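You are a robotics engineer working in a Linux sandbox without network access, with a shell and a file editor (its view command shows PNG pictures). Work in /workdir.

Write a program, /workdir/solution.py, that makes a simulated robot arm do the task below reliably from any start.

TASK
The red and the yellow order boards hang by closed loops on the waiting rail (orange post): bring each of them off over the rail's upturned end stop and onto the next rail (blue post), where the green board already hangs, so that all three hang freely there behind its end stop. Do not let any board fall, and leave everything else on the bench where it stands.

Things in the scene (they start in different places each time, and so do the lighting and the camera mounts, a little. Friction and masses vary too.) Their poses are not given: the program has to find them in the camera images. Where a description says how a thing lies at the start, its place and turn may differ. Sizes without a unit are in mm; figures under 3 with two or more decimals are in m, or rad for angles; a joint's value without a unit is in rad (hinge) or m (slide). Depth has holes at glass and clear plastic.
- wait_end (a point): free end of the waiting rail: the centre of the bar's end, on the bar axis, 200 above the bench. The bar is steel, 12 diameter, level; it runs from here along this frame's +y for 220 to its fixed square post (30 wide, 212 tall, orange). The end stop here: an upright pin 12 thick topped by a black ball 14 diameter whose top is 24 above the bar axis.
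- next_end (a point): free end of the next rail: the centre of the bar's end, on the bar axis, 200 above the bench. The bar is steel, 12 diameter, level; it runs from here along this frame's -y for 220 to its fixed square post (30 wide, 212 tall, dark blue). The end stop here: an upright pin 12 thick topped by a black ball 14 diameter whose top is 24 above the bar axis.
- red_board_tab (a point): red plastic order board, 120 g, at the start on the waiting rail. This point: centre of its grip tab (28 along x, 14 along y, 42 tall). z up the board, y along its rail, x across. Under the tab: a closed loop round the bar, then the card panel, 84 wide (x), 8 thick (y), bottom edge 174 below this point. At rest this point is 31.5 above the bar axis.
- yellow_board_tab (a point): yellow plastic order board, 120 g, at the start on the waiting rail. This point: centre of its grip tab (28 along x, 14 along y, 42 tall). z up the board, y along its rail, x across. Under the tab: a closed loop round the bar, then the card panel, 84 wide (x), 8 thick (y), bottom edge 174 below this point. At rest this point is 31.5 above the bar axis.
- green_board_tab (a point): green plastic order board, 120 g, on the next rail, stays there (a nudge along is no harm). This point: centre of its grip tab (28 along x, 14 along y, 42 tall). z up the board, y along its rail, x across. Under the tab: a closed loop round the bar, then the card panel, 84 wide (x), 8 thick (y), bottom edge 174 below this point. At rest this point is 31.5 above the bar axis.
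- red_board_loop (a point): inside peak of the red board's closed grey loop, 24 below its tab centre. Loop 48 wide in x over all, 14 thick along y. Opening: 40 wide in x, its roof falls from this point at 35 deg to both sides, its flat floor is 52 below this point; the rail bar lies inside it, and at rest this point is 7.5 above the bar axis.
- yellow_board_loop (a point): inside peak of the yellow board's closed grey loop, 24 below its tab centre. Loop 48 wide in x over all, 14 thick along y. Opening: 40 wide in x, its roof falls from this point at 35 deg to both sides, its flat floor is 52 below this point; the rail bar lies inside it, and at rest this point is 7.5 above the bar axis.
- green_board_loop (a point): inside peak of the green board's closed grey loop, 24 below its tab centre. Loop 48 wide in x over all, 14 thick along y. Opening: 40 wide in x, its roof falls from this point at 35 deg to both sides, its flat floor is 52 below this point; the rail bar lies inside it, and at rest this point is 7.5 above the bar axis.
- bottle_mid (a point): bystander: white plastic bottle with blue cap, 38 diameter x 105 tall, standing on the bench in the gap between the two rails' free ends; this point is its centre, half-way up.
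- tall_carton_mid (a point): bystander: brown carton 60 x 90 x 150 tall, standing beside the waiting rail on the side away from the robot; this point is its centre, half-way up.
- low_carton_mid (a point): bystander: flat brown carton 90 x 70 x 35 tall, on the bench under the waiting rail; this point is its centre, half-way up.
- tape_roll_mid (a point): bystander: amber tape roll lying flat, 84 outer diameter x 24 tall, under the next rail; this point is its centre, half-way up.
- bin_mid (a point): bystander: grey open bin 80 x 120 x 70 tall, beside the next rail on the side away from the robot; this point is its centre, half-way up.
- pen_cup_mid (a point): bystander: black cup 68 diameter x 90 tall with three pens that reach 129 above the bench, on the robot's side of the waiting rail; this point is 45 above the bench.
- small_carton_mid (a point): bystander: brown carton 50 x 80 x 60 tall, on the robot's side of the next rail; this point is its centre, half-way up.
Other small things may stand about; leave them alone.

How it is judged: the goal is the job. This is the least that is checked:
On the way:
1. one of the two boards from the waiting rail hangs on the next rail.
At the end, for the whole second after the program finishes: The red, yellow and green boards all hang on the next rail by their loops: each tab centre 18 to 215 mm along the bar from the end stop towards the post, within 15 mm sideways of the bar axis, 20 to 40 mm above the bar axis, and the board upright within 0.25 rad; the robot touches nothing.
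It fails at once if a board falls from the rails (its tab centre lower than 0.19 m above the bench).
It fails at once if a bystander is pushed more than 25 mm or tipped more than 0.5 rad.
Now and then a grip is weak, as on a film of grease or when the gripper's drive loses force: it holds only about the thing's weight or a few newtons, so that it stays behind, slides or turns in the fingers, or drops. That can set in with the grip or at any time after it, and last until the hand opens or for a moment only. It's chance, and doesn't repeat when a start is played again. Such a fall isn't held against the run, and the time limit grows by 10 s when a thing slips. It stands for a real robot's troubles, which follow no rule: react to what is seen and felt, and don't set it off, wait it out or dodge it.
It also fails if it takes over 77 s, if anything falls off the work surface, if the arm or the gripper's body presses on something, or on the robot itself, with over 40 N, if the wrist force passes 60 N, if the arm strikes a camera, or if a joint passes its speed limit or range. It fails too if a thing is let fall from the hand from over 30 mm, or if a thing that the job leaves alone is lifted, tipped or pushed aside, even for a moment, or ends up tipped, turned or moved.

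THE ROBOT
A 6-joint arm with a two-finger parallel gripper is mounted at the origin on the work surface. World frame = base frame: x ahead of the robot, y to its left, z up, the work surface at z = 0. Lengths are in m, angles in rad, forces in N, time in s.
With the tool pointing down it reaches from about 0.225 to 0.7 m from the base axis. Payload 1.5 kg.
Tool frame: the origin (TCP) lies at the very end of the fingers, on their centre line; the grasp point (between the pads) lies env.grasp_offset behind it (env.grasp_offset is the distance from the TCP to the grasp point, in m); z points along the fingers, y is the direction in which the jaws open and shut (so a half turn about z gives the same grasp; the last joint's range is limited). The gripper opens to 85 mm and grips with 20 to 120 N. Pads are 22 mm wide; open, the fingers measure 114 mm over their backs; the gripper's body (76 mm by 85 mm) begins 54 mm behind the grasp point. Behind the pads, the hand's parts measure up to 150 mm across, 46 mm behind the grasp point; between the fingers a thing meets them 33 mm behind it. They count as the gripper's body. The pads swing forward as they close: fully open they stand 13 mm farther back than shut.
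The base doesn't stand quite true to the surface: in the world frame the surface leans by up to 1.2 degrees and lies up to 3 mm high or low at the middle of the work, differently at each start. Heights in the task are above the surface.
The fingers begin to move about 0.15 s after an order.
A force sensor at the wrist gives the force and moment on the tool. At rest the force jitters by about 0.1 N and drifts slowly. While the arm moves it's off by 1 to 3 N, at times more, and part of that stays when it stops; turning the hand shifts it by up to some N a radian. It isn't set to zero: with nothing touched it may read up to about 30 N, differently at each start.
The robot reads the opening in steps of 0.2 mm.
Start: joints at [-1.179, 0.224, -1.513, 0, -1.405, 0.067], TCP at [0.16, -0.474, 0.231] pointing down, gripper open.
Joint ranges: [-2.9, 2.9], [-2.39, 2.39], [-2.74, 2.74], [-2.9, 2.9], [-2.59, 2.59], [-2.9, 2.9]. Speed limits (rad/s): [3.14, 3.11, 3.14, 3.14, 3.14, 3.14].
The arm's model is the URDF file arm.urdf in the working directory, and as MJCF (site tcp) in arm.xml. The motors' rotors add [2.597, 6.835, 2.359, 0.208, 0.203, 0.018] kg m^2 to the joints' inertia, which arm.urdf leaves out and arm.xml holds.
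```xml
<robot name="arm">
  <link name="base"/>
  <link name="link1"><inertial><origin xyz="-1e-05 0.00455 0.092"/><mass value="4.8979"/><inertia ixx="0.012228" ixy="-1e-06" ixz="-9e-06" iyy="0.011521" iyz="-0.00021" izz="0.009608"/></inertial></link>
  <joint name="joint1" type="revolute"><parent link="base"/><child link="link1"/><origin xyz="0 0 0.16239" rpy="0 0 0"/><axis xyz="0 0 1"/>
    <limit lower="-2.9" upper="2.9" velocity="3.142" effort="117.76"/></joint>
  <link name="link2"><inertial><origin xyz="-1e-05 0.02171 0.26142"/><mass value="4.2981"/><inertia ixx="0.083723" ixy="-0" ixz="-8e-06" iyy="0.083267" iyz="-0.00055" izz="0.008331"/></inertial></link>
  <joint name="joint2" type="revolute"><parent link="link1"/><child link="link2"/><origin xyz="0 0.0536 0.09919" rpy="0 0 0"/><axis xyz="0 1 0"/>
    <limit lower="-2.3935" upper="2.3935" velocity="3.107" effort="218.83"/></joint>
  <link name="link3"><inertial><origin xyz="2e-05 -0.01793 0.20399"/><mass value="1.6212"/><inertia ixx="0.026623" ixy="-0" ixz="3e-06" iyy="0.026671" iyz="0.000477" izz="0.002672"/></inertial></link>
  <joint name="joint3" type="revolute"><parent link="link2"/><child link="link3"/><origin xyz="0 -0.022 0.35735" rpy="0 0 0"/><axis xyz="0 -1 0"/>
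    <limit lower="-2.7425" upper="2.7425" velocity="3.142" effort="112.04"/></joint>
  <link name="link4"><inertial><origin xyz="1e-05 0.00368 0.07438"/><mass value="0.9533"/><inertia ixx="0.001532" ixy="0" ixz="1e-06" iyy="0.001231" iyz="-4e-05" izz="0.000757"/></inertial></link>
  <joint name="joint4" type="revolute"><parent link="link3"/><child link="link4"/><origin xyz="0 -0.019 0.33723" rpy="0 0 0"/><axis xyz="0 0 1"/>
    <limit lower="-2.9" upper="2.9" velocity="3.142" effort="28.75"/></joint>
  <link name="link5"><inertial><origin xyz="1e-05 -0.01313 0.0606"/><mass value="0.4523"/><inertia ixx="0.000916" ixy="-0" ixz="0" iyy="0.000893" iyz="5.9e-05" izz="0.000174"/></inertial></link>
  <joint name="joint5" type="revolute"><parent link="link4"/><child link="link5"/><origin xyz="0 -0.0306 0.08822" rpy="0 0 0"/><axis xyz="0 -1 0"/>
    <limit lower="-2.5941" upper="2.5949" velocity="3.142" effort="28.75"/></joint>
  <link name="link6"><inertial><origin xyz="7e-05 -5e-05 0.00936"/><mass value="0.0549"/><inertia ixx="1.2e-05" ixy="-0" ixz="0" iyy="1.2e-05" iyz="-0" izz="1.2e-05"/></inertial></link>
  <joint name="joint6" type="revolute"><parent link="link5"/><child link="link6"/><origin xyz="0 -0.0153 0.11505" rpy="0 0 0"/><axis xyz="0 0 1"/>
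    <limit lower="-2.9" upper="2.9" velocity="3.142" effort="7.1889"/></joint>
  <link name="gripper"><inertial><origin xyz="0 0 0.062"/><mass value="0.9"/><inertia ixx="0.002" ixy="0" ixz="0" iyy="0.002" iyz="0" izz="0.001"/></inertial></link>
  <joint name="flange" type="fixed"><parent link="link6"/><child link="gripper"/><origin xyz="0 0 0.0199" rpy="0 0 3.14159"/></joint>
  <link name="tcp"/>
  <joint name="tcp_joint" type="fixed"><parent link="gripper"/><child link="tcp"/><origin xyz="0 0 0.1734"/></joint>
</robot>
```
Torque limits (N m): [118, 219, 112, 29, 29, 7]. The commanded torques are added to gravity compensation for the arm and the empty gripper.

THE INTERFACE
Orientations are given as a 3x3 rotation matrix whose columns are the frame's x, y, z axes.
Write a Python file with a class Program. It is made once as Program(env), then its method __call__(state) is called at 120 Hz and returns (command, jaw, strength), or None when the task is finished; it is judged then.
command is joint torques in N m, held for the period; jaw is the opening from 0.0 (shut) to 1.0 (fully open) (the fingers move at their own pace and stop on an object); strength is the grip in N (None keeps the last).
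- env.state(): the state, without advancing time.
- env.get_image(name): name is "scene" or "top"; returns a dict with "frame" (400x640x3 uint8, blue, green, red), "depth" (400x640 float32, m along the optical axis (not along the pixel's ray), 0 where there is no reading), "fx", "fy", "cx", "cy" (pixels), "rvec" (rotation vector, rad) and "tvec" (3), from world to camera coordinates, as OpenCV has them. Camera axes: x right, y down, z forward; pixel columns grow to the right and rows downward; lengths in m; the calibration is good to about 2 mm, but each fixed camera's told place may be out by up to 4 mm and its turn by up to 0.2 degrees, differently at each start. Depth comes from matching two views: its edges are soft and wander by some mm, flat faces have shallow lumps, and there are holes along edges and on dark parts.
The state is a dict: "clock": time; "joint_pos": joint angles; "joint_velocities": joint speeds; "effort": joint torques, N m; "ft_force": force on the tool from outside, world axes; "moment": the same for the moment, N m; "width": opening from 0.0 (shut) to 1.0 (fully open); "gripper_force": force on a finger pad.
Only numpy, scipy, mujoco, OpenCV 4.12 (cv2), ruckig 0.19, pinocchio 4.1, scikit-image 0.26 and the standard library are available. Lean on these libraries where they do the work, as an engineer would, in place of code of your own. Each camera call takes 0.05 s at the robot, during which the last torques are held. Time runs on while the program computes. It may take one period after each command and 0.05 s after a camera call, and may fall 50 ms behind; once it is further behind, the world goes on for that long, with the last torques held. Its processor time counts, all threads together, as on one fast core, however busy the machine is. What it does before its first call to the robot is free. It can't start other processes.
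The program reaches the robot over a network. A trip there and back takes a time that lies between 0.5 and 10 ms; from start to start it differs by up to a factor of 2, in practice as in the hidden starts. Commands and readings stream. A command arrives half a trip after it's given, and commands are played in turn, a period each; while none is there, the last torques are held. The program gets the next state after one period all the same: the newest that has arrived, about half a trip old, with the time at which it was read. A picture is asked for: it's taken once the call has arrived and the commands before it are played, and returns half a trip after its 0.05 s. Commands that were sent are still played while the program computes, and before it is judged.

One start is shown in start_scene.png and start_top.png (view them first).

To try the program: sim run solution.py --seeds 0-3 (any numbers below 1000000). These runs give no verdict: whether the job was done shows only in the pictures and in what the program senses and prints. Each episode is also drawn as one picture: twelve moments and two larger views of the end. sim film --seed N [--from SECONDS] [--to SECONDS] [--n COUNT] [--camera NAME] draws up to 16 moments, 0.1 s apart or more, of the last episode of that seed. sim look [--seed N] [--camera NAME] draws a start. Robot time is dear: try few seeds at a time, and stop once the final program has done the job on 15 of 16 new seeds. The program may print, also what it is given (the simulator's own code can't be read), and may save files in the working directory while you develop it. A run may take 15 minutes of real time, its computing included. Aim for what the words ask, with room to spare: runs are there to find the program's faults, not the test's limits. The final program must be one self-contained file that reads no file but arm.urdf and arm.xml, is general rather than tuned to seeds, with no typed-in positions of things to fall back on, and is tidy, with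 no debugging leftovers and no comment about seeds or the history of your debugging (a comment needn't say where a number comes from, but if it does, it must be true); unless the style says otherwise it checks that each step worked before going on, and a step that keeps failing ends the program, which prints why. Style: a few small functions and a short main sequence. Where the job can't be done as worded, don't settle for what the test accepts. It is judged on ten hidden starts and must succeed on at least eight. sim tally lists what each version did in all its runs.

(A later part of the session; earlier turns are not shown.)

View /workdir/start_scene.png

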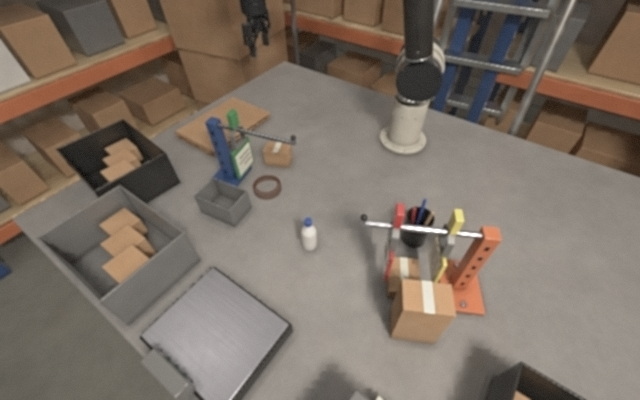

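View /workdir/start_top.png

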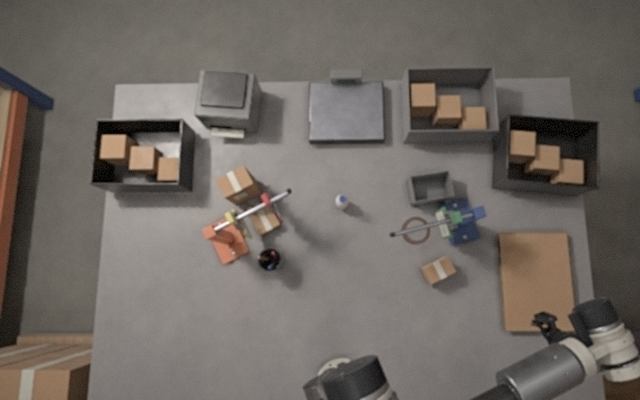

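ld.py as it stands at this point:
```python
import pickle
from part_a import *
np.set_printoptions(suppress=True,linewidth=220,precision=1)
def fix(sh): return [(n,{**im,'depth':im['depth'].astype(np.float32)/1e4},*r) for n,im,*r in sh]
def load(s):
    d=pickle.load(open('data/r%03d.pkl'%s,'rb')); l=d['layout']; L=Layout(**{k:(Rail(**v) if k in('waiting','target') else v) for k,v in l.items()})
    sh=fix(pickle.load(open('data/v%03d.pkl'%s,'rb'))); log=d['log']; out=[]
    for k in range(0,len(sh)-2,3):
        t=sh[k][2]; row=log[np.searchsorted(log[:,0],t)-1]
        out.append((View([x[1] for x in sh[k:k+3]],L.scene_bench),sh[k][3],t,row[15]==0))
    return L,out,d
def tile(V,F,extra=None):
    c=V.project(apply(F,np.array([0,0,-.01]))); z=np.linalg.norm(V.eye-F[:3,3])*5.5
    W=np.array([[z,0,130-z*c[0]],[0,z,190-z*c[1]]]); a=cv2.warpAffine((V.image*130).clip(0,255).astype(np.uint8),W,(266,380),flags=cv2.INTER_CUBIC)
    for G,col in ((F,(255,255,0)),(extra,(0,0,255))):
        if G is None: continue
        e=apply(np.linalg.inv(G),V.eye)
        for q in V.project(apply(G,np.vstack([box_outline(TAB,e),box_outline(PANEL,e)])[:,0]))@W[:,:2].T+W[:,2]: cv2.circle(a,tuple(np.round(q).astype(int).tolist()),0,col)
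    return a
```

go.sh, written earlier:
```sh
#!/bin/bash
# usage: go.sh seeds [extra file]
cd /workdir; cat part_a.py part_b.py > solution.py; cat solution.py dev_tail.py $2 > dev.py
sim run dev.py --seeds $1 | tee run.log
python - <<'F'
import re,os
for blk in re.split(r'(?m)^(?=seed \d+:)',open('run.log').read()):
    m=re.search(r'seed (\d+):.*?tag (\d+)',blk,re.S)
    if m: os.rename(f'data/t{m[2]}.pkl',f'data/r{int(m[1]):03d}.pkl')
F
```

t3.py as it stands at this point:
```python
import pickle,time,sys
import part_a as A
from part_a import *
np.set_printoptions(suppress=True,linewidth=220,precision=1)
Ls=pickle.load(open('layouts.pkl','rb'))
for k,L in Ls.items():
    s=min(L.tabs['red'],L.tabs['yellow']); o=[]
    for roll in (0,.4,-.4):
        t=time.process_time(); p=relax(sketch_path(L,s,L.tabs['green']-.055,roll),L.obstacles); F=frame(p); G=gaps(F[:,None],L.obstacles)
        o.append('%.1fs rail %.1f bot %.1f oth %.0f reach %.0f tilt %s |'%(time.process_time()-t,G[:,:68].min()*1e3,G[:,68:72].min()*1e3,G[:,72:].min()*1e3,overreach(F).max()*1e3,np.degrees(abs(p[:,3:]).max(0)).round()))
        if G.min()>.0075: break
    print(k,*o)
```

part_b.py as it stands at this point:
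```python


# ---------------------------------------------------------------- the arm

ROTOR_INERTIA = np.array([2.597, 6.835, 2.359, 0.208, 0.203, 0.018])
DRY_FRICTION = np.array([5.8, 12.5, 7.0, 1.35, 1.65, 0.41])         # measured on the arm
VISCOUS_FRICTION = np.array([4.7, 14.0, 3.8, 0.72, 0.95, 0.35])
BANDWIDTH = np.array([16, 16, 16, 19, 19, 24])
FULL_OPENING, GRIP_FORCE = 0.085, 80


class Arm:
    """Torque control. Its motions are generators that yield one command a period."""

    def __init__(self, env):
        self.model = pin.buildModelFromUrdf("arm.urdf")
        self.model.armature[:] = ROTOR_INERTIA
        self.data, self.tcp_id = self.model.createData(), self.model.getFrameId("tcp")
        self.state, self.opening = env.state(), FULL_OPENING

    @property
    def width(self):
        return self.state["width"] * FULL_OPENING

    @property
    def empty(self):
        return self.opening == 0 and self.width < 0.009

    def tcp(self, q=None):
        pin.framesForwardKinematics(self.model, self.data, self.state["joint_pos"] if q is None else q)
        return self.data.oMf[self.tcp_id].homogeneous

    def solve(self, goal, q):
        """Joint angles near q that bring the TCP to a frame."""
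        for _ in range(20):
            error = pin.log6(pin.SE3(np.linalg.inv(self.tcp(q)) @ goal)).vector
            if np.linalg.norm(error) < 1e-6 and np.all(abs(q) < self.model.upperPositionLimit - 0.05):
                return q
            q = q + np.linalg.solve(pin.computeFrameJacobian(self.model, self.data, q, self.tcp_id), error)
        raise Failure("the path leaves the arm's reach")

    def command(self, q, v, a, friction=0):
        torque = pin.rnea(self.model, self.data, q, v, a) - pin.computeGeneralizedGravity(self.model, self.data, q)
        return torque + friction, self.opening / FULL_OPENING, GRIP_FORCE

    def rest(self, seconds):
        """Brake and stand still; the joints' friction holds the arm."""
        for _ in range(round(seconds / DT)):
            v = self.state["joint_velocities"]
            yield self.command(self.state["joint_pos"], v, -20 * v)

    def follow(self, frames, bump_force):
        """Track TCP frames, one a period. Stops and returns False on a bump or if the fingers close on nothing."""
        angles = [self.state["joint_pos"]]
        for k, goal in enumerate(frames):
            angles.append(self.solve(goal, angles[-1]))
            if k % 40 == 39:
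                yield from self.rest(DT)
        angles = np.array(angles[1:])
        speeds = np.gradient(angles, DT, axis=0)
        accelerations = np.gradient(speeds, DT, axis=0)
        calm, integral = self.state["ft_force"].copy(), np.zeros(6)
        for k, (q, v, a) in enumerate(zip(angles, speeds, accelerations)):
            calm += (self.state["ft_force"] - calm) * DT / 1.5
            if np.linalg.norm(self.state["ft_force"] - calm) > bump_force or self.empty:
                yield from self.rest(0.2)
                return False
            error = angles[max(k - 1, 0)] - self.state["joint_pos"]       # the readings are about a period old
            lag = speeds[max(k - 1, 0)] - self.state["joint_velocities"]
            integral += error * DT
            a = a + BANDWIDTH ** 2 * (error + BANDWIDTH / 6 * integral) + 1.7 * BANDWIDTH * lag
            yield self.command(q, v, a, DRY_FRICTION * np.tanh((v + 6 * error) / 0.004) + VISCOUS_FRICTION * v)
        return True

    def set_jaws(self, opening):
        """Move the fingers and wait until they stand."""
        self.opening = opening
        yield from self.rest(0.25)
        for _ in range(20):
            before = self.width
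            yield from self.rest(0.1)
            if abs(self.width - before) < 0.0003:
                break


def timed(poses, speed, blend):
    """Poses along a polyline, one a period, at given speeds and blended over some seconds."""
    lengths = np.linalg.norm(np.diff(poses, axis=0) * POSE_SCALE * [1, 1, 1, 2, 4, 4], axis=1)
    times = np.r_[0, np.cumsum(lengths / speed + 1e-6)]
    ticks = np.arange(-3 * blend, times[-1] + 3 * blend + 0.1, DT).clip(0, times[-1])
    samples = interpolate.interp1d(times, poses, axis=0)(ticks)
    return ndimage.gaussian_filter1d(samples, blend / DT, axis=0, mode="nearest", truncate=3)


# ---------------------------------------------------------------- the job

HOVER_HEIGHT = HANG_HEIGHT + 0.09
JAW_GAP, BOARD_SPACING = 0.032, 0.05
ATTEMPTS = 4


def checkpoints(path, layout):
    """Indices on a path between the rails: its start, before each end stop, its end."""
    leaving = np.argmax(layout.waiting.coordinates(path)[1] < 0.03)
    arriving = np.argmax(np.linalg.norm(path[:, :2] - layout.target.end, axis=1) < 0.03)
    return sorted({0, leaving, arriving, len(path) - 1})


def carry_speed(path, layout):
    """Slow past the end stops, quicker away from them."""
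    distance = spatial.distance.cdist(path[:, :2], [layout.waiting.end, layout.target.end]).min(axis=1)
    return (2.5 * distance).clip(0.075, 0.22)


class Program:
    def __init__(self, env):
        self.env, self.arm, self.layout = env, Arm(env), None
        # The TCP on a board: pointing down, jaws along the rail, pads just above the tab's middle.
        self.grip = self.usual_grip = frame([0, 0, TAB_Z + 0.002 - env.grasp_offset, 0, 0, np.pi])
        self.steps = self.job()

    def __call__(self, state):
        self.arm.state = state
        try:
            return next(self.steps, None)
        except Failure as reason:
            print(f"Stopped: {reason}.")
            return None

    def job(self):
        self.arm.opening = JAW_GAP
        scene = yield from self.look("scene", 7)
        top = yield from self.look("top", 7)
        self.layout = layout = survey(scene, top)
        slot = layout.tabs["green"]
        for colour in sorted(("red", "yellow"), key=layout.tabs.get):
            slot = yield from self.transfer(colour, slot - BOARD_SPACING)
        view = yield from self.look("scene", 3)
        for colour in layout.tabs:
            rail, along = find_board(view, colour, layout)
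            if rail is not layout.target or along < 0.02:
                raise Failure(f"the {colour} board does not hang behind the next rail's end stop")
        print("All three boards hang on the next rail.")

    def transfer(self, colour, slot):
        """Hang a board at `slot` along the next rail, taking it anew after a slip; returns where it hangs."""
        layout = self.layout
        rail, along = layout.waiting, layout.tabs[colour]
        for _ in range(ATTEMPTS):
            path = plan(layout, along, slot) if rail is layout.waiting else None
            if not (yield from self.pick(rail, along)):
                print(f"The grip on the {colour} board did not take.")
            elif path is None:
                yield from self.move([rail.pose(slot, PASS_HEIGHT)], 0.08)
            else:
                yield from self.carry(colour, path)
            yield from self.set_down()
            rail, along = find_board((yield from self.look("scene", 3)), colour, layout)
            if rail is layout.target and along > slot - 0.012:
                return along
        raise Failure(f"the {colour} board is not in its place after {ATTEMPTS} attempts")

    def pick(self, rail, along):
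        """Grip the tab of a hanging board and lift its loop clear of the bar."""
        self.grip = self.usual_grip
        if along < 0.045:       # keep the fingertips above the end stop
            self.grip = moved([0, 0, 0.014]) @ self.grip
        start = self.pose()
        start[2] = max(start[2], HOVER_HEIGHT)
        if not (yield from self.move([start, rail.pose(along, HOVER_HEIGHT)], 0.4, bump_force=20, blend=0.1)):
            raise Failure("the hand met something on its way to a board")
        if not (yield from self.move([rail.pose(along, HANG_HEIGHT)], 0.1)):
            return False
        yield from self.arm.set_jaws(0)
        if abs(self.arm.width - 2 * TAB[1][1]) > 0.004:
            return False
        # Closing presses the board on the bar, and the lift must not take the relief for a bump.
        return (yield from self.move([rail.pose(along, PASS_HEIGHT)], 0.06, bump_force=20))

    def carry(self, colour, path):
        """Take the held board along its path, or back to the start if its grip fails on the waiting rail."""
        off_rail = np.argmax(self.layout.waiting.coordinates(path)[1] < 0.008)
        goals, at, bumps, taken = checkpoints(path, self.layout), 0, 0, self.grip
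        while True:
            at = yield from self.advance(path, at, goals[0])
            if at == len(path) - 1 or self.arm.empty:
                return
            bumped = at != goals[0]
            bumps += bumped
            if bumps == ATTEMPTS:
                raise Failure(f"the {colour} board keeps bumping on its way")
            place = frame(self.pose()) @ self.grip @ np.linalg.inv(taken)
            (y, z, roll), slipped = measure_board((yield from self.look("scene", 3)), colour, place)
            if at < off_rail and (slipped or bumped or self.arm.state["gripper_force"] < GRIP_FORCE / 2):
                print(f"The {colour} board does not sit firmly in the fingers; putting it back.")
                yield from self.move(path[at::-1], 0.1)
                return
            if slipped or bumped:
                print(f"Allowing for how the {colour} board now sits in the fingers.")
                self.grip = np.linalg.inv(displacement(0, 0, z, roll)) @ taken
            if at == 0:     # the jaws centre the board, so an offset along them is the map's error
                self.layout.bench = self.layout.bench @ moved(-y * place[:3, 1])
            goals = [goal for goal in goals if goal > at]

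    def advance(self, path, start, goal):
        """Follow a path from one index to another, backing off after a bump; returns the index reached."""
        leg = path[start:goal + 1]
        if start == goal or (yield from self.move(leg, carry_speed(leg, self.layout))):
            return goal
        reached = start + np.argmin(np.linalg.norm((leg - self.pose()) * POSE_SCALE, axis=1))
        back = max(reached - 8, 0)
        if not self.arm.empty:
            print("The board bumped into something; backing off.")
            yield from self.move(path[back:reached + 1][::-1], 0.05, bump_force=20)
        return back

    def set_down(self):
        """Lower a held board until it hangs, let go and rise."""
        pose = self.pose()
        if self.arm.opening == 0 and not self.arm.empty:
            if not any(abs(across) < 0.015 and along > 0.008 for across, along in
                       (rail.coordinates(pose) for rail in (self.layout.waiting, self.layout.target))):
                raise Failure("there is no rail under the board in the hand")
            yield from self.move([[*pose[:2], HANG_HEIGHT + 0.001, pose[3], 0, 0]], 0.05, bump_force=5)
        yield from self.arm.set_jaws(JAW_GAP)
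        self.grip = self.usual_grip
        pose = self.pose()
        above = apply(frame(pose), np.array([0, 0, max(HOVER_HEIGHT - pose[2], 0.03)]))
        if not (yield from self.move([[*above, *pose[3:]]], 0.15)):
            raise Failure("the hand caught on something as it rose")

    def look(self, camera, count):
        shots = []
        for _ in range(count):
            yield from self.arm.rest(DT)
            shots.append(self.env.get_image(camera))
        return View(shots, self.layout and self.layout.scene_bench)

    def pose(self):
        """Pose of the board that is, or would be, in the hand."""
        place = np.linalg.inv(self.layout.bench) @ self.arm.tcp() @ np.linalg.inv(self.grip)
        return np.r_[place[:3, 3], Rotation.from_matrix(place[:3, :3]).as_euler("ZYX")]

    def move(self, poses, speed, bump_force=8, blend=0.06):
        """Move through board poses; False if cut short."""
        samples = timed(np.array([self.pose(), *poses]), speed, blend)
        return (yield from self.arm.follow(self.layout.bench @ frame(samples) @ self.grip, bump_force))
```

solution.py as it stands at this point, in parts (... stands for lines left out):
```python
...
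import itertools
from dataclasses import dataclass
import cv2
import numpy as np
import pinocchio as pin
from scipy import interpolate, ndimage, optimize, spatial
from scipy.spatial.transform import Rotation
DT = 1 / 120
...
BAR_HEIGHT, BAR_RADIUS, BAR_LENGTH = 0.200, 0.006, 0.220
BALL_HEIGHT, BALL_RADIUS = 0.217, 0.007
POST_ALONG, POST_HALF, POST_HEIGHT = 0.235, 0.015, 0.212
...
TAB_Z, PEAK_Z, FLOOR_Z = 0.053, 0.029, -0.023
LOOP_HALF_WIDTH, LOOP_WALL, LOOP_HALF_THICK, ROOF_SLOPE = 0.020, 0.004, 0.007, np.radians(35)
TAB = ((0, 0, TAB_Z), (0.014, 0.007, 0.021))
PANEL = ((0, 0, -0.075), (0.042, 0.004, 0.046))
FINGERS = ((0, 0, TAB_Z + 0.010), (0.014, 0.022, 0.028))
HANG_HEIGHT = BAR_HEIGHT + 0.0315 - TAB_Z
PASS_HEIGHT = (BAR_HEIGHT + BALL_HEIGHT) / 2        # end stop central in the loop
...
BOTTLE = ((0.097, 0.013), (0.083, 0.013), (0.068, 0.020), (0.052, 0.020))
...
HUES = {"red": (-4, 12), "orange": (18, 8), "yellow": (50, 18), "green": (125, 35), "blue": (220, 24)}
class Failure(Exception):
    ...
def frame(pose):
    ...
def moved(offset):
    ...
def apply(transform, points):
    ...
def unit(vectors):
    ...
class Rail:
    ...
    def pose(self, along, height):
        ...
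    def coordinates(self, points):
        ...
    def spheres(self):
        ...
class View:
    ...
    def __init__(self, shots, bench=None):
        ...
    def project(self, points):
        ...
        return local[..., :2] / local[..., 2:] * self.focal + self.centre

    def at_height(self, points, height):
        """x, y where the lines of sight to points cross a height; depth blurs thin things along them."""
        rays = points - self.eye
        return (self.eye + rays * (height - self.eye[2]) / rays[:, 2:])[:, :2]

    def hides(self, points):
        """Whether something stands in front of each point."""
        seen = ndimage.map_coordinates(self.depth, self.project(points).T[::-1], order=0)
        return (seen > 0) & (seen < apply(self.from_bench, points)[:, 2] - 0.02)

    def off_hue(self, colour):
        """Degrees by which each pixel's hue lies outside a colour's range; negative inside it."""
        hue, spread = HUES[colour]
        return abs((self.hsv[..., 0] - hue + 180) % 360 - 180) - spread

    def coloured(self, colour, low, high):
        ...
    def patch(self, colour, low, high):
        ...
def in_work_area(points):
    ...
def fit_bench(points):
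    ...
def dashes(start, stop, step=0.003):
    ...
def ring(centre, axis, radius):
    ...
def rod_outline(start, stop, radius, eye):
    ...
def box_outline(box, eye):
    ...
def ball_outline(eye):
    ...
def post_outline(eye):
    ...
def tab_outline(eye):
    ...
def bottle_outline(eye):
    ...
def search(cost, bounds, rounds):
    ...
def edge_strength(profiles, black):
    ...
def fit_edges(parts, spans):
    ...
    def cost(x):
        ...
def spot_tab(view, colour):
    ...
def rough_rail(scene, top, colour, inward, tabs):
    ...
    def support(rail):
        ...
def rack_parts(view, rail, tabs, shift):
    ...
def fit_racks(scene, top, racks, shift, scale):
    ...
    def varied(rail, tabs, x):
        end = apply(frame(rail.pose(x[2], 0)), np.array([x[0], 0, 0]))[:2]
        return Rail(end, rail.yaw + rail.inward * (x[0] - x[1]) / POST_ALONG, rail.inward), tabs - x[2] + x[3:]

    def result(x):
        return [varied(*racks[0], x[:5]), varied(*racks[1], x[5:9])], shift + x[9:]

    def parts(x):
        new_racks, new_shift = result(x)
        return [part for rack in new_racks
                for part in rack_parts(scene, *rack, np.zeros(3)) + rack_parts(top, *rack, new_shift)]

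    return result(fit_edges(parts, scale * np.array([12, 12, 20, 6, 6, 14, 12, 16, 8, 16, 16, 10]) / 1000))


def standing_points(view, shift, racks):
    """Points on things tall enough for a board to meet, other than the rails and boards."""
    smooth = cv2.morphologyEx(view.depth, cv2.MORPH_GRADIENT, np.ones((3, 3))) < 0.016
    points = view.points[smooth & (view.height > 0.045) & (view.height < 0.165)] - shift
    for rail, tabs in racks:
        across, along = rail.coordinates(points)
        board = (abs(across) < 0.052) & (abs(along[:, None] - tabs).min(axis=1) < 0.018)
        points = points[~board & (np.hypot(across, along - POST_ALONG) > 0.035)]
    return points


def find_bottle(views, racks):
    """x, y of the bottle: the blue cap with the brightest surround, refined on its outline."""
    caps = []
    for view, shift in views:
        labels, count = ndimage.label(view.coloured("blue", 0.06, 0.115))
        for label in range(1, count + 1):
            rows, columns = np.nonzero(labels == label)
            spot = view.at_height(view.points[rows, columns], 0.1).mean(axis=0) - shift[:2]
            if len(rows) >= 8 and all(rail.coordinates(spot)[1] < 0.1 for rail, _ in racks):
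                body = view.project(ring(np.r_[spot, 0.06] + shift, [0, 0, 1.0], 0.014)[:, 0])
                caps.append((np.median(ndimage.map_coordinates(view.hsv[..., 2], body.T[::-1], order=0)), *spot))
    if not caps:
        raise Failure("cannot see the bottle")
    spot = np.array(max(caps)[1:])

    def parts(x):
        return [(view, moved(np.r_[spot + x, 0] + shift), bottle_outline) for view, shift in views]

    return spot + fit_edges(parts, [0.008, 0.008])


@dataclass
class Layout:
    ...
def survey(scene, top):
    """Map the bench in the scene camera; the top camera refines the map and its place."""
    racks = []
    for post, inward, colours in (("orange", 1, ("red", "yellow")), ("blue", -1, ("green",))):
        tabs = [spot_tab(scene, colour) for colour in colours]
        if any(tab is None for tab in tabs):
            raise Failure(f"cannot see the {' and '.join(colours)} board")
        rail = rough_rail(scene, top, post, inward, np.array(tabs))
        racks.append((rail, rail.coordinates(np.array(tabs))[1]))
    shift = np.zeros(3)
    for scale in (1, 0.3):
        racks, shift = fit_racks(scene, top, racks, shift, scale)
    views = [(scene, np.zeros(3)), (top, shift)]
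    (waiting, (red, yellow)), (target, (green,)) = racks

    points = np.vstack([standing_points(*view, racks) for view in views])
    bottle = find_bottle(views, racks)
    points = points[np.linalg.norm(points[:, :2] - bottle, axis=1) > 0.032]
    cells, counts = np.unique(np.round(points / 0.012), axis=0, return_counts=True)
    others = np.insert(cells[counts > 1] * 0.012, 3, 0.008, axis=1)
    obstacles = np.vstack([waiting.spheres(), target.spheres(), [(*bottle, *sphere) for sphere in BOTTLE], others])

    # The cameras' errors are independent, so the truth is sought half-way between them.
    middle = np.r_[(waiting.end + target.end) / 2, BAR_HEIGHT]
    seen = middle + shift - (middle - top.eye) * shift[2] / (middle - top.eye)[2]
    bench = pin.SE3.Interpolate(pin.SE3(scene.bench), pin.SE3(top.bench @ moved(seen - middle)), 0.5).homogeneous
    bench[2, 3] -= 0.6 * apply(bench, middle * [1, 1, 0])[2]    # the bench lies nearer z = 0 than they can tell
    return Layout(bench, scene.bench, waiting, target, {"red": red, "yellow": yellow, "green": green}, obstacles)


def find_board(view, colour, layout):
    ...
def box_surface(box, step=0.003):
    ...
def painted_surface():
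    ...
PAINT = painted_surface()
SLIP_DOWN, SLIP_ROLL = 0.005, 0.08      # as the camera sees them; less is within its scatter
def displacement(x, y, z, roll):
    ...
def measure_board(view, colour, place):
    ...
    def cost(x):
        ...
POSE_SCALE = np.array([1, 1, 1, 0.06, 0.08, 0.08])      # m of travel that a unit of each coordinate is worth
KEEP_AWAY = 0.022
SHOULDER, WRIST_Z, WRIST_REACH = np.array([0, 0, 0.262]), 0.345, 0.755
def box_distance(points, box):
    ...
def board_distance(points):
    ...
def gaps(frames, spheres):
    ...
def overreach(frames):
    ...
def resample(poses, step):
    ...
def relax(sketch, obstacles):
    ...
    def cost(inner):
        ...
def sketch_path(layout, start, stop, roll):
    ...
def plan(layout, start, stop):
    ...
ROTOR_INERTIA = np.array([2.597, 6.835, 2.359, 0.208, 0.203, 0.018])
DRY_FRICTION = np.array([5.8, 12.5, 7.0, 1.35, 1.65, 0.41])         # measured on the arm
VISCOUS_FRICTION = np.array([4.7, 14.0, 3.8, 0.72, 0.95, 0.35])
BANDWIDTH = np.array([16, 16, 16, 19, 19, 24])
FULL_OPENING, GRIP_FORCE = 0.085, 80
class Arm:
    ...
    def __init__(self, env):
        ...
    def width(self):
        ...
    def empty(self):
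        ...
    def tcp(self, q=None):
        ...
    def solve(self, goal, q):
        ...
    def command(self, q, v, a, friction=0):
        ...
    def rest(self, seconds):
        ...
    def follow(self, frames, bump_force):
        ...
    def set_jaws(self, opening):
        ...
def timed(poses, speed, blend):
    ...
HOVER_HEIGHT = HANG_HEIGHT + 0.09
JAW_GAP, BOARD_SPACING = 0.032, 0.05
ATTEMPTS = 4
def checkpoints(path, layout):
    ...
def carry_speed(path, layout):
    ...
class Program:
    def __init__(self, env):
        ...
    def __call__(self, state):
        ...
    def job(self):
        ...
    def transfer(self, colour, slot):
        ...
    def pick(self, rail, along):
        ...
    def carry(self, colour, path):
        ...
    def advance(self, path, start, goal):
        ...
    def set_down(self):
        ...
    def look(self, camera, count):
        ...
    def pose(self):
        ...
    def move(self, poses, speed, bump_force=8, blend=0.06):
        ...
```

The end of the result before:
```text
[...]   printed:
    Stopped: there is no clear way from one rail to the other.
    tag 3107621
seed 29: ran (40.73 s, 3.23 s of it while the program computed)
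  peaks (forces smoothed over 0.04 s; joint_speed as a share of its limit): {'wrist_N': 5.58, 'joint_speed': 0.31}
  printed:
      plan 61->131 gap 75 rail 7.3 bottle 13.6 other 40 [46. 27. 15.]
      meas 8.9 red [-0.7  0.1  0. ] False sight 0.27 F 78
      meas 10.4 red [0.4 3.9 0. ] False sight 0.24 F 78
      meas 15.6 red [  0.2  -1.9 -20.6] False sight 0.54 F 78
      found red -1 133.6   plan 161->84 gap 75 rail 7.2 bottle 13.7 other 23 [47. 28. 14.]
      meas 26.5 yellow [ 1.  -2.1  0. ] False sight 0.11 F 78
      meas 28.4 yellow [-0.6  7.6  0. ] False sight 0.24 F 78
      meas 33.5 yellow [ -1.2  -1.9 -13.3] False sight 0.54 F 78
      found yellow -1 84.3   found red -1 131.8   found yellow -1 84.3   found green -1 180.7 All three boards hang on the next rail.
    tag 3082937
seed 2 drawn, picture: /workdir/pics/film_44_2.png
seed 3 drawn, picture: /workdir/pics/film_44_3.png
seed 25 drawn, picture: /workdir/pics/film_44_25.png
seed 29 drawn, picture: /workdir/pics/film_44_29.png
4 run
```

```bash
cd /workdir; export OMP_NUM_THREADS=1 OPENBLAS_NUM_THREADS=1; python - <<'E'
from ld import *
for s,a,b in ((2,'red',.070),(25,'yellow',.126)):
    d=pickle.load(open('data/r%03d.pkl'%s,'rb')); l=d['layout']; L=Layout(**{k:(Rail(**v) if k in('waiting','target') else v) for k,v in l.items()})
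    print(s,L.tabs,np.array(L.waiting.coordinates(L.obstacles[68]))*1e3)
    for roll in (0,.4,-.4):
        p=relax(sketch_path(L,L.tabs[a],b,roll),L.obstacles); F=frame(p); G=gaps(F[:,None],L.obstacles); i,j=np.unravel_index(G.argmin(),G.shape)
        print('rail %.1f bot %.1f oth %.0f reach %.0f'%(G[:,:68].min()*1e3,G[:,68:72].min()*1e3,G[:,72:].min()*1e3,overreach(F).max()*1e3),i,len(p),j,L.obstacles[j]*1e3,np.array(L.waiting.coordinates(L.obstacles[j]))*1e3,np.array(L.target.coordinates(L.obstacles[j]))*1e3)
E
```

```text
2 {'red': np.float64(0.15550347735168274), 'yellow': np.float64(0.07087386245814284), 'green': np.float64(0.1709885719640966)} [ 13.4 -20.5]
rail 6.0 bot 10.3 oth -12 reach 0 35 228 139 [468.  72. 156.   8.] [ 10.3 114.6] [ -23.9 -152. ]
rail 6.0 bot 11.3 oth -12 reach 0 31 181 139 [468.  72. 156.   8.] [ 10.3 114.6] [ -23.9 -152. ]
rail 5.9 bot 11.3 oth -12 reach 0 35 196 139 [468.  72. 156.   8.] [ 10.3 114.6] [ -23.9 -152. ]
25 {'red': np.float64(0.15826331188645526), 'yellow': np.float64(0.06027466304617855), 'green': np.float64(0.1763537439024465)} [ 13.6 -34.2]
rail 5.5 bot 8.3 oth -11 reach 0 34 280 269 [552.  12. 156.   8.] [ 9.8 21.3] [ 57.5 -29.9]
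rail 7.8 bot 11.8 oth -11 reach 0 46 232 269 [552.  12. 156.   8.] [ 9.8 21.3] [ 57.5 -29.9]
rail 6.0 bot -13.8 oth -12 reach 0 227 297 68 [551.9 -43.7  97.   13. ] [ 13.6 -34.2] [49.6 25.2]
```

```bash
cd /workdir; python - <<'E'
t=open('part_a.py').read()
a=t.index("    def hides(self"); b=t.index("    def off_hue")
t=t[:a]+'''    def beyond(self, points):
        """How far beyond each point the camera sees; 0 where it has no reading."""
        seen = ndimage.map_coordinates(self.depth, self.project(points).T[::-1], order=0)
        return np.where(seen > 0, seen - apply(self.from_bench, points)[:, 2], 0)

    def hides(self, points):
        return self.beyond(points) < -0.02

'''+t[b:]
a=t.index("def standing_points"); b=t.index("def find_bottle")
t=t[:a]+'''def standing_points(views, racks):
    """Points on things tall enough for a board to meet, other than the rails and boards."""
    clouds = []
    for (view, shift), (other, other_shift) in itertools.permutations(views):
        smooth = cv2.morphologyEx(view.depth, cv2.MORPH_GRADIENT, np.ones((3, 3))) < 0.016
        points = view.points[smooth & (view.height > 0.045) & (view.height < 0.165)] - shift
        clouds.append(points[other.beyond(points + other_shift) < 0.06])     # blur makes points in mid-air
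    points = np.vstack(clouds)
    for rail, tabs in racks:
        across, along = rail.coordinates(points)
        board = (abs(across) < 0.055) & (abs(along[:, None] - tabs).min(axis=1) < 0.02)
        rack = (abs(across) < 0.035) & (along > -0.025) & (along < POST_ALONG + 0.035)
        points = points[~board & ~rack]
    return points


'''+t[b:]
t=t.replace("np.vstack([standing_points(*view, racks) for view in views])","standing_points(views, racks)")
open('part_a.py','w').write(t)
E
cat > t6.py <<'E'
from ld import *
import glob,time
from multiprocessing import Pool
def one(f):
    d=pickle.load(open(f,'rb'))
    if 'shots' in d: sh=fix(d['shots']); S,T=View([x[1] for x in sh[:7]]),View([x[1] for x in sh[7:14]])
    else: S,T=[View([d[k] for k in d if k[0]==n]) for n in ('scene','top')]
    try:
        L=survey(S,T); o=f[5:9]
        for k,s in enumerate(sorted((L.tabs['red'],L.tabs['yellow']))):
            t=time.process_time(); p=plan(L,s,L.tabs['green']-.05*(k+1)); G=gaps(frame(p)[:,None],L.obstacles)
            o+=' | %.1fs rail %.1f bot %.1f oth %.0f %s'%(time.process_time()-t,G[:,:68].min()*1e3,G[:,68:72].min()*1e3,G[:,72:].min()*1e3,np.degrees(abs(p[:,3:]).max(0)).round())
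    except Failure as e: return f+str(e),None
    return o,L
fs=sorted(glob.glob('data/[rs][0-9]*.pkl'))
with Pool(4) as P: R=P.map(one,fs)
for o,L in R: print(o)
pickle.dump({f[5:9]:L for f,(o,L) in zip(fs,R)},open('layouts.pkl','wb'))
E
export OMP_NUM_THREADS=1 OPENBLAS_NUM_THREADS=1; python t6.py
```

```text
r000 | 0.4s rail 7.3 bot 13.8 oth 52 [75. 15. 17.] | 0.4s rail 7.0 bot 14.0 oth 26 [75. 15. 17.]
r002 | 0.4s rail 7.0 bot 12.6 oth 48 [17. 38.  5.] | 0.6s rail 6.9 bot 12.2 oth 42 [17. 38.  6.]
r003 | 0.4s rail 7.8 bot 110.1 oth 42 [22.  0.  8.] | 0.5s rail 7.4 bot 110.3 oth 32 [22.  0.  6.]
r025 | 0.7s rail 7.8 bot 13.6 oth 45 [65. 22. 10.] | 0.9s rail 7.9 bot 14.0 oth 35 [65. 21. 10.]
r029 | 0.8s rail 7.3 bot 13.9 oth 41 [46. 28. 14.] | 0.9s rail 7.0 bot 13.2 oth 23 [49. 28. 14.]
s000 | 0.5s rail 7.2 bot 13.5 oth 51 [75. 16. 19.] | 0.4s rail 7.0 bot 13.6 oth 24 [75. 15. 16.]
s001 | 0.4s rail 7.8 bot 38.5 oth 45 [32.  0.  9.] | 0.4s rail 7.5 bot 38.3 oth 35 [32.  0.  6.]
s002 | 0.6s rail 5.8 bot 9.0 oth 39 [17.  5. 19.] | 1.0s rail 5.9 bot 9.6 oth 39 [17.  4. 18.]
s003 | 0.3s rail 7.4 bot 110.2 oth 42 [22.  0.  5.] | 0.4s rail 7.7 bot 110.0 oth 30 [22.  0.  8.]
s004 | 0.3s rail 7.4 bot 18.6 oth 36 [10.  1.  6.] | 0.4s rail 7.8 bot 18.9 oth 31 [10.  1.  8.]
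s005 | 0.2s rail 7.6 bot 15.9 oth 41 [13.  5.  7.] | 0.2s rail 7.5 bot 16.8 oth 34 [13.  5.  7.]
s006 | 0.3s rail 7.7 bot 15.9 oth 37 [14.  4.  7.] | 0.5s rail 7.5 bot 15.1 oth 30 [14.  3.  9.]
s007 | 0.3s rail 7.8 bot 19.1 oth 25 [16.  0.  9.] | 0.4s rail 7.8 bot 19.1 oth 31 [17.  0.  9.]
s008 | 0.3s rail 7.9 bot 15.5 oth 34 [ 9. 16. 10.] | 0.3s rail 7.8 bot 15.9 oth 31 [ 9. 16.  9.]
s009 | 0.3s rail 7.9 bot 14.8 oth 44 [ 7. 14. 11.] | 0.4s rail 7.8 bot 16.5 oth 28 [ 7. 14. 10.]
s010 | 0.3s rail 7.6 bot 25.7 oth 31 [17.  0.  8.] | 0.4s rail 7.8 bot 25.5 oth 30 [17.  0. 11.]
s011 | 0.4s rail 7.6 bot 23.6 oth 31 [18.  0.  7.] | 0.3s rail 7.6 bot 23.7 oth 36 [18.  0.  8.]
s012 | 0.3s rail 7.7 bot 41.6 oth 43 [11.  0.  8.] | 0.4s rail 7.8 bot 41.5 oth 50 [11.  0.  9.]
s013 | 0.3s rail 7.7 bot 38.6 oth 41 [25.  0.  6.] | 0.4s rail 7.8 bot 38.6 oth 40 [25.  0.  8.]
s014 | 0.3s rail 7.7 bot 15.6 oth 21 [10.  2.  9.] | 0.4s rail 7.7 bot 15.4 oth 21 [10.  2.  8.]
s015 | 0.3s rail 7.2 bot 17.9 oth 39 [22.  1.  6.] | 0.3s rail 7.5 bot 17.8 oth 38 [22.  1.  7.]
s016 | 0.4s rail 7.7 bot 17.0 oth 27 [7. 0. 7.] | 0.5s rail 7.8 bot 15.7 oth 27 [ 7.  0. 10.]
s017 | 0.4s rail 7.7 bot 17.1 oth 30 [23.  1.  8.] | 0.3s rail 7.5 bot 16.0 oth 34 [23.  1.  6.]
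s018 | 0.3s rail 7.9 bot 22.4 oth 27 [4. 1. 9.] | 0.4s rail 7.7 bot 22.4 oth 20 [4. 1. 9.]
s019 | 0.3s rail 7.4 bot 16.8 oth 35 [26.  0.  6.] | 0.3s rail 7.7 bot 16.8 oth 31 [26.  1.  6.]
s020 | 0.7s rail 7.7 bot 13.4 oth 41 [14. 32. 11.] | 0.7s rail 7.6 bot 13.8 oth 18 [14. 32. 10.]
s021 | 0.3s rail 7.6 bot 16.8 oth 44 [11.  2.  5.] | 0.3s rail 7.6 bot 17.4 oth 37 [11.  2.  7.]
s022 | 0.3s rail 7.7 bot 17.2 oth 35 [16.  2.  7.] | 0.4s rail 7.8 bot 17.3 oth 25 [17.  2.  7.]
s023 | 0.3s rail 7.5 bot 17.8 oth 36 [9. 2. 7.] | 0.3s rail 7.6 bot 17.8 oth 19 [9. 3. 6.]
s024 | 0.3s rail 7.3 bot 17.6 oth 42 [26.  1.  6.] | 0.4s rail 7.4 bot 17.7 oth 35 [26.  1.  7.]
s025 | 0.7s rail 7.7 bot 13.5 oth 45 [64. 22. 10.] | 0.8s rail 7.8 bot 13.2 oth 35 [65. 21.  9.]
s026 | 0.3s rail 7.5 bot 17.8 oth 35 [17.  6.  8.] | 0.4s rail 7.9 bot 19.0 oth 27 [17.  6.  7.]
s027 | 0.2s rail 7.7 bot 16.3 oth 42 [11.  3.  6.] | 0.3s rail 7.9 bot 15.6 oth 42 [11.  3.  9.]
s028 | 0.4s rail 8.0 bot 14.4 oth 37 [13. 15. 11.] | 0.3s rail 8.0 bot 15.5 oth 34 [13. 15. 10.]
s029 | 0.8s rail 7.4 bot 13.9 oth 40 [45. 29. 15.] | 1.0s rail 7.3 bot 13.8 oth 27 [47. 29. 14.]
```

```bash
cd /workdir; cat > t7.py <<'E'
from ld import *
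import time,sys
from multiprocessing import Pool
def make(i):
    r=np.random.default_rng(i)
    while True:
        W=Rail(np.array([r.uniform(.42,.6),r.uniform(-.04,.04)]),r.uniform(-.45,.5),1)
        d=r.uniform(.038,.12); a=r.uniform(-2,2); N=Rail(W.end+d*np.array([np.sin(a),-np.cos(a)]),r.uniform(-.27,.23),-1)
        b=(W.end+N.end)/2+r.uniform(-.06,.06,2)
        if spatial.distance.cdist(W.spheres()[:,:2],N.spheres()[:,:2]).min()<.038 or not .4<N.end[0]<.6: continue
        if np.linalg.norm(b-N.pose(.055,0)[:2])<.064: continue
        x,s=W.coordinates(b)
        if abs(x)<.066 and s>.012: continue
        if np.linalg.norm(W.pose(.08,0)[:2]-N.pose(.055,0)[:2])<.095: continue
        O=np.vstack([W.spheres(),N.spheres(),[(*b,*s) for s in BOTTLE]])
        return Layout(None,None,W,N,dict(red=r.uniform(.056,.078),green=r.uniform(.16,.184)),O)
def one(i):
    L=make(i); t=time.process_time(); info='%3d next %s dyaw %.0f bottle %s'%(i,np.array(L.waiting.coordinates(L.target.end))*1e3,np.degrees(L.target.yaw-L.waiting.yaw),np.array(L.waiting.coordinates(L.obstacles[68]))*1e3)
    slot=L.tabs['green']-.1
    hang=gaps(frame(L.target.pose(slot,HANG_HEIGHT)),L.obstacles[68:]).min()
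    try: p=plan(L,L.tabs['red'],slot)
    except Failure: return info+' FAIL',-1,hang,0
    G=gaps(frame(p)[:,None],L.obstacles)
    P=Program(E()); P.layout=L; L.bench=np.eye(4); q=np.array([0,.4,-1.3,0,-1.45,0]); Q=[]
    try:
        for F in frame(timed(p,carry_speed(p,L)[1:],.06))@P.grip: q=P.arm.solve(F,q); Q.append(q)
    except Failure: return info+' IKFAIL',-1,hang,0
    v=abs(np.diff(Q,axis=0)).max()*120
    return info+' %.1fs rail %.1f bot %.1f hang %.1f %s T %.1f v %.1f'%(time.process_time()-t,G[:,:68].min()*1e3,G[:,68:].min()*1e3,hang*1e3,np.degrees(abs(p[:,3:]).max(0)).round(),len(Q)/120,v),G.min(),hang,v
exec(open('part_b.py').read())
class E:
    grasp_offset=.0187
    def state(s): return {}
if __name__=='__main__':
    with Pool(4) as P: R=P.map(one,range(160))
    for o,c,h,v in R:
        if c<.0055 or h<.005 or v>1.2: print(o)
    print(np.percentile([r[1]*1e3 for r in R],[0,5,10,25,50]),max(r[3] for r in R))
E
export OMP_NUM_THREADS=1 OPENBLAS_NUM_THREADS=1; python t7.py
```

```text
147 next [-42.1  23.6] dyaw -21 bottle [-67.6  71.5] 0.7s rail 7.4 bot 13.6 hang 93.1 [93. 14. 11.] T 7.7 v 1.5
[5.6 6.1 6.5 6.9 7.5] 1.4769359338058408
```

```bash
cd /workdir; cat > t8.py <<'E'
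from ld import *
import glob, part_a as A
from multiprocessing import Pool
def one(f):
    d=pickle.load(open(f,'rb'))
    if 'shots' in d: sh=fix(d['shots']); S,T=View([x[1] for x in sh[:7]]),View([x[1] for x in sh[7:14]])
    else: S,T=[View([d[k] for k in d if k[0]==n]) for n in ('scene','top')]
    o=[f[5:9]]; fb=A.find_bottle
    def spy(views,racks):
        b=fb(views,racks)
        for (view,shift),nm in zip(views,'ST'):
            labels,count=ndimage.label(view.coloured("blue",.06,.115))
            for label in range(1,count+1):
                rows,columns=np.nonzero(labels==label); spot=view.at_height(view.points[rows,columns],.1).mean(0)-shift[:2]
                al=max(r.coordinates(spot)[1] for r,_ in racks)
                if len(rows)>=4 and al<.15:
                    body=view.project(ring(np.r_[spot,.06]+shift,[0,0,1.],.014)[:,0])
                    o.append('%s%s n%d v%.2f al%.0f d%.0f |'%('*' if np.linalg.norm(spot-b)<.02 else '',nm,len(rows),np.median(ndimage.map_coordinates(view.hsv[...,2],body.T[::-1],order=0)),al*1e3,np.linalg.norm(spot-b)*1e3))
        o.append('post px %s tab px %s'%([len(T.patch(c,.197,.225)) for c in('orange','blue')],[len(S.patch(c,.215,.262)) for c in('red','yellow','green')]))
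        return b
    A.find_bottle=spy; survey(S,T); A.find_bottle=fb; return ' '.join(o)
with Pool(4) as P: print('\n'.join(P.map(one,sorted(glob.glob('data/[rs][0-9]*.pkl')))))
E
export OMP_NUM_THREADS=1 OPENBLAS_NUM_THREADS=1; python t8.py
```

```text
r000 *S n63 v0.86 al17 d1 | *T n32 v1.05 al20 d1 | post px [91, 88] tab px [207, 181, 176]
r002 *S n50 v1.16 al-19 d2 | *T n21 v1.03 al-16 d3 | post px [98, 86] tab px [158, 168, 134]
r003 *S n64 v1.32 al-187 d1 | *T n22 v0.91 al-187 d1 | post px [89, 97] tab px [290, 223, 146]
r025 *S n57 v1.13 al25 d1 | *T n16 v1.14 al26 d1 | post px [66, 76] tab px [232, 174, 154]
r029 *S n54 v1.16 al-6 d4 | *T n15 v1.08 al-5 d3 | T n21 v0.26 al138 d186 | post px [78, 112] tab px [174, 192, 159]
s000 *S n63 v0.87 al18 d1 | *T n33 v1.06 al20 d1 | post px [96, 82] tab px [198, 170, 171]
s001 *S n65 v0.90 al-65 d1 | *T n37 v1.20 al-67 d2 | post px [105, 97] tab px [238, 267, 182]
s002 *S n48 v1.11 al-19 d3 | *T n20 v1.01 al-16 d3 | post px [110, 93] tab px [153, 159, 127]
s003 *S n60 v1.32 al-188 d1 | *T n22 v0.91 al-187 d1 | post px [106, 86] tab px [282, 203, 140]
s004 *S n40 v0.93 al-40 d1 | S n22 v0.79 al103 d295 | *T n22 v0.98 al-40 d2 | T n10 v0.55 al103 d292 | post px [81, 89] tab px [99, 209, 101]
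s005 *S n29 v0.92 al-5 d8 | S n86 v0.51 al143 d158 | *T n28 v1.12 al-8 d1 | T n5 v0.51 al145 d163 | post px [107, 73] tab px [181, 184, 161]
s006 *S n56 v0.89 al-7 d1 | *T n30 v1.18 al-8 d1 | post px [93, 93] tab px [128, 141, 195]
s007 S n8 v0.56 al128 d295 | *S n62 v1.44 al-55 d3 | *T n25 v1.12 al-56 d1 | post px [95, 84] tab px [166, 257, 158]
s008 *T n20 v1.11 al10 d1 | post px [85, 82] tab px [205, 142, 97]
s009 *S n53 v1.07 al-39 d3 | S n105 v0.62 al85 d202 | *T n29 v1.10 al-36 d1 | post px [77, 71] tab px [234, 215, 161]
s010 *T n27 v1.12 al35 d1 | post px [72, 87] tab px [155, 163, 165]
s011 *S n43 v0.85 al-108 d1 | S n70 v0.56 al150 d380 | *T n22 v1.14 al-106 d1 | T n45 v0.15 al147 d383 | post px [88, 81] tab px [206, 207, 112]
s012 *S n61 v0.96 al-130 d0 | S n18 v1.28 al130 d376 | *T n24 v1.04 al-130 d1 | T n26 v0.41 al135 d370 | post px [94, 76] tab px [190, 218, 74]
s013 *S n61 v1.11 al-147 d2 | *T n26 v1.01 al-145 d1 | post px [97, 91] tab px [231, 295, 137]
s014 S n6 v0.53 al127 d204 | S n69 v0.76 al135 d266 | *S n64 v1.16 al-68 d2 | *T n32 v1.15 al-67 d2 | T n32 v0.31 al135 d264 | post px [72, 82] tab px [170, 192, 185]
s015 *S n47 v1.06 al-42 d4 | *T n27 v1.17 al-45 d0 | post px [82, 79] tab px [252, 265, 162]
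s016 *T n29 v1.12 al-2 d1 | post px [70, 105] tab px [209, 186, 106]
s017 *S n55 v0.93 al-78 d1 | S n32 v1.24 al105 d248 | *T n23 v1.08 al-77 d2 | T n5 v0.39 al113 d255 | post px [98, 93] tab px [217, 253, 151]
s018 *S n49 v0.96 al-62 d2 | *T n35 v1.21 al-59 d3 | post px [110, 97] tab px [129, 187, 180]
s019 *S n53 v1.01 al-113 d0 | T n14 v0.51 al147 d281 | *T n21 v1.23 al-113 d1 | post px [83, 81] tab px [266, 278, 153]
s020 S n28 v0.69 al106 d179 | *S n5 v0.99 al-25 d11 | *T n28 v1.28 al-29 d2 | T n19 v0.35 al111 d174 | post px [108, 44] tab px [130, 139, 122]
s021 *S n64 v1.21 al-87 d2 | *T n17 v1.03 al-88 d1 | post px [99, 95] tab px [191, 210, 174]
s022 *S n62 v1.48 al-72 d3 | *T n31 v1.18 al-74 d1 | post px [107, 99] tab px [211, 206, 144]
s023 *S n60 v1.14 al-96 d2 | *T n23 v1.17 al-94 d1 | post px [77, 101] tab px [204, 208, 135]
s024 *S n53 v1.31 al-124 d4 | *T n17 v1.07 al-125 d2 | T n17 v0.29 al118 d244 | post px [102, 82] tab px [283, 254, 168]
s025 *S n53 v1.13 al25 d1 | *T n14 v1.09 al25 d1 | post px [61, 76] tab px [214, 171, 155]
s026 *S n57 v0.87 al-80 d2 | *T n29 v1.15 al-79 d3 | post px [100, 74] tab px [154, 243, 163]
s027 *S n67 v1.46 al-78 d2 | *T n24 v1.22 al-77 d1 | post px [117, 94] tab px [178, 265, 145]
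s028 *S n53 v1.33 al-31 d2 | S n43 v1.00 al144 d191 | *T n25 v1.15 al-32 d1 | post px [74, 84] tab px [196, 205, 102]
s029 *S n49 v1.15 al-6 d4 | *T n14 v1.09 al-4 d3 | T n20 v0.27 al139 d186 | post px [84, 104] tab px [180, 185, 165]
```

```bash
cd /workdir; python - <<'E'
t=open('part_a.py').read()
a=t.index("def find_bottle"); b=t.index("    def parts(x):\n        return [(view, moved(")
t=t[:a]+'''def find_bottle(views, rails):
    """x, y of the bottle: the blue cap nearest the gap between the rails, refined on its outline."""
    blue = np.vstack([view.at_height(view.points[view.coloured("blue", 0.06, 0.115)], 0.1) - shift[:2]
                      for view, shift in views])
    blue = blue[np.max([rail.coordinates(blue)[1] for rail in rails], axis=0) < 0.07]
    blue = blue[(spatial.distance.cdist(blue, blue) < 0.02).sum(axis=1) >= 8]
    if len(blue) == 0:
        raise Failure("cannot see the bottle")
    nearest = blue[np.linalg.norm(blue - (rails[0].end + rails[1].end) / 2, axis=1).argmin()]
    spot = np.median(blue[np.linalg.norm(blue - nearest, axis=1) < 0.03], axis=0)

'''+t[b:]
t=t.replace("find_bottle(views, racks)","find_bottle(views, (waiting, target))")
open('part_a.py','w').write(t)
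t=open('part_b.py').read()
t=t.replace('''    @property
    def empty(self):
        return self.opening == 0 and self.width < 0.009
''','''    def empty(self):
        """Whether the fingers have closed on nothing."""
        return self.opening == 0 and self.width < 0.009

    def weak(self):
        """Whether the fingers have lost their force."""
        return self.state["gripper_force"] < GRIP_FORCE / 2
''')
t=t.replace('''    def follow(self, frames, bump_force):
        """Track TCP frames, one a period. Stops and returns False on a bump or if the fingers close on nothing."""''','''    def follow(self, frames, bump_force, stop_if_weak):
        """Track TCP frames, one a period. Stops and returns False on a bump or when the grip is lost."""''')
t=t.replace('''            if np.linalg.norm(self.state["ft_force"] - calm) > bump_force or self.empty:''','''            bumped = np.linalg.norm(self.state["ft_force"] - calm) > bump_force
            if bumped or self.empty() or (stop_if_weak and self.weak()):''')
t=t.replace("self.arm.empty:","self.arm.empty():")
t=t.replace('self.arm.state["gripper_force"] < GRIP_FORCE / 2):','self.arm.weak()):')
t=t.replace("self.advance(path, at, goals[0])","self.advance(path, at, goals[0], stop_if_weak=goals[0] < off_rail)")
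t=t.replace("def advance(self, path, start, goal):","def advance(self, path, start, goal, stop_if_weak):").replace("backing off after a bump;","backing off if cut short;")
t=t.replace("self.move(leg, carry_speed(leg, self.layout)))","self.move(leg, carry_speed(leg, self.layout), stop_if_weak=stop_if_weak))")
t=t.replace('"The board bumped into something; backing off."','"The board met something or came loose; backing off."')
t=t.replace("bump_force=8, blend=0.06):","bump_force=8, blend=0.06, stop_if_weak=False):").replace('''        return (yield from self.arm.follow(self.layout.bench @ frame(samples) @ self.grip, bump_force))''','''        frames = self.layout.bench @ frame(samples) @ self.grip
        return (yield from self.arm.follow(frames, bump_force, stop_if_weak))''')
open('part_b.py','w').write(t)
E
export OMP_NUM_THREADS=1 OPENBLAS_NUM_THREADS=1; cp layouts.pkl old.pkl; python t6.py | grep -v rail; python - <<'E'
from ld import *
a,b=pickle.load(open('old.pkl','rb')),pickle.load(open('layouts.pkl','rb'))
print(np.array([np.linalg.norm(a[k].obstacles[68]-b[k].obstacles[68])*1e3 for k in a]))
E
cat > inj1.py <<'E'

_Q=Program
class Program(_Q):
    # (rail, along below/above which to fire, ticks open)
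    EV=[('gap',.06,4),('wait',.10,40),('next',.035,40)]
    def hook(s,st,r):
        if not hasattr(s,'ev'): s.ev=list(s.EV); s.n=0
        if s.layout and s.ev and s.arm.opening==0 and st['gripper_force']>50 and abs(st['joint_velocities']).max()>.03:
            p=s.pose(); k,v,n=s.ev[0]; w=s.layout.waiting.coordinates(p); t=s.layout.target.coordinates(p)
            if p[2]>.2 and ((k=='gap' and -v-.02<w[1]<-v) or (k=='wait' and v-.01<w[1]<v and abs(w[0])<.01) or (k=='next' and v<t[1]<v+.01 and abs(t[0])<.01)):
                s.n=n; s.ev.pop(0); print('  INJECT',k,round(st['clock'],2))
        if s.n>0: s.n-=1; return r[0],.0165/.085,r[2]
        return r
E
./go.sh 4,9 inj1.py
```

```text
[0.2 0.1 0.3 0.3 0.2 0.2 0.2 0.1 0.2 0.3 0.4 0.3 0.2 0.1 0.2 0.3 0.5 0.1 0.2 0.3 0.2 0.6 0.4 0.2 0.2 0.3 0.4 0.  0.1 0.2 0.1 0.1 0.3 0.  0.1]
seed 4: ran (34.5 s, 2.28 s of it while the program computed)
  peaks (forces smoothed over 0.04 s; joint_speed as a share of its limit): {'wrist_N': 5.05, 'joint_speed': 0.35}
  printed:
      plan 69->128 gap 208 rail 8.0 bottle 19.0 other 36 [10.  1.  7.]
      meas 8.2 red [2.4 1.8 0. ] False sight 0.09 F 78
      meas 9.5 red [0.1 1.3 0. ] False sight 0.06 F 78
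      INJECT gap 11.12
      meas 12.5 red [ -2.3 -10.8   2.8] True sight 0.57 F 79
    Allowing for how the red board now sits in the fingers.
      found red -1 133.1   plan 157->83 gap 208 rail 7.5 bottle 18.9 other 31 [9. 1. 7.]
      meas 23.0 yellow [-2.7 -0.5  0. ] False sight -0.06 F 78
      meas 24.7 yellow [4.6 1.9 0. ] False sight 0.06 F 78
      meas 27.8 yellow [ 0.7 -0.7  7.8] False sight 0.58 F 78
      found yellow -1 85.6   found red -1 133.1   found yellow -1 84.9   found green -1 177.1 All three boards hang on the next rail.
    tag 2479001
seed 9: ran (36.75 s, 1.68 s of it while the program computed)
  peaks (forces smoothed over 0.04 s; joint_speed as a share of its limit): {'wrist_N': 5.98, 'joint_speed': 0.33}
  printed:
      plan 58->122 gap 135 rail 6.6 bottle 14.6 other 45 [ 6. 11.  5.]
      meas 7.7 red [0.4 1.7 0. ] False sight 0.24 F 78
      meas 8.8 red [0.1 2.3 0. ] False sight 0.22 F 78
      INJECT gap 10.61
      meas 12.0 red [ 1.8 -7.3 -8.3] False sight 0.39 F 79
    The board met something or came loose; backing off.
      meas 14.4 red [  0.8 -10.7  -6.1] True sight 0.40 F 79
    Allowing for how the red board now sits in the fingers.
      found red -1 123.0   plan 151->73 gap 135 rail 7.9 bottle 14.8 other 27 [ 7. 15. 10.]
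      meas 24.9 yellow [3.5 3.6 0. ] False sight 0.08 F 78
      meas 26.6 yellow [-1.8  6.1  0. ] False sight 0.16 F 78
      meas 30.0 yellow [-1.5  0.6 -4.5] False sight 0.44 F 78
      found yellow -1 75.9   found red -1 122.7   found yellow -1 75.9   found green -1 171.0 All three boards hang on the next rail.
    tag 2968892
seed 4 drawn, picture: /workdir/pics/film_46_4.png
seed 9 drawn, picture: /workdir/pics/film_46_9.png
2 run
```

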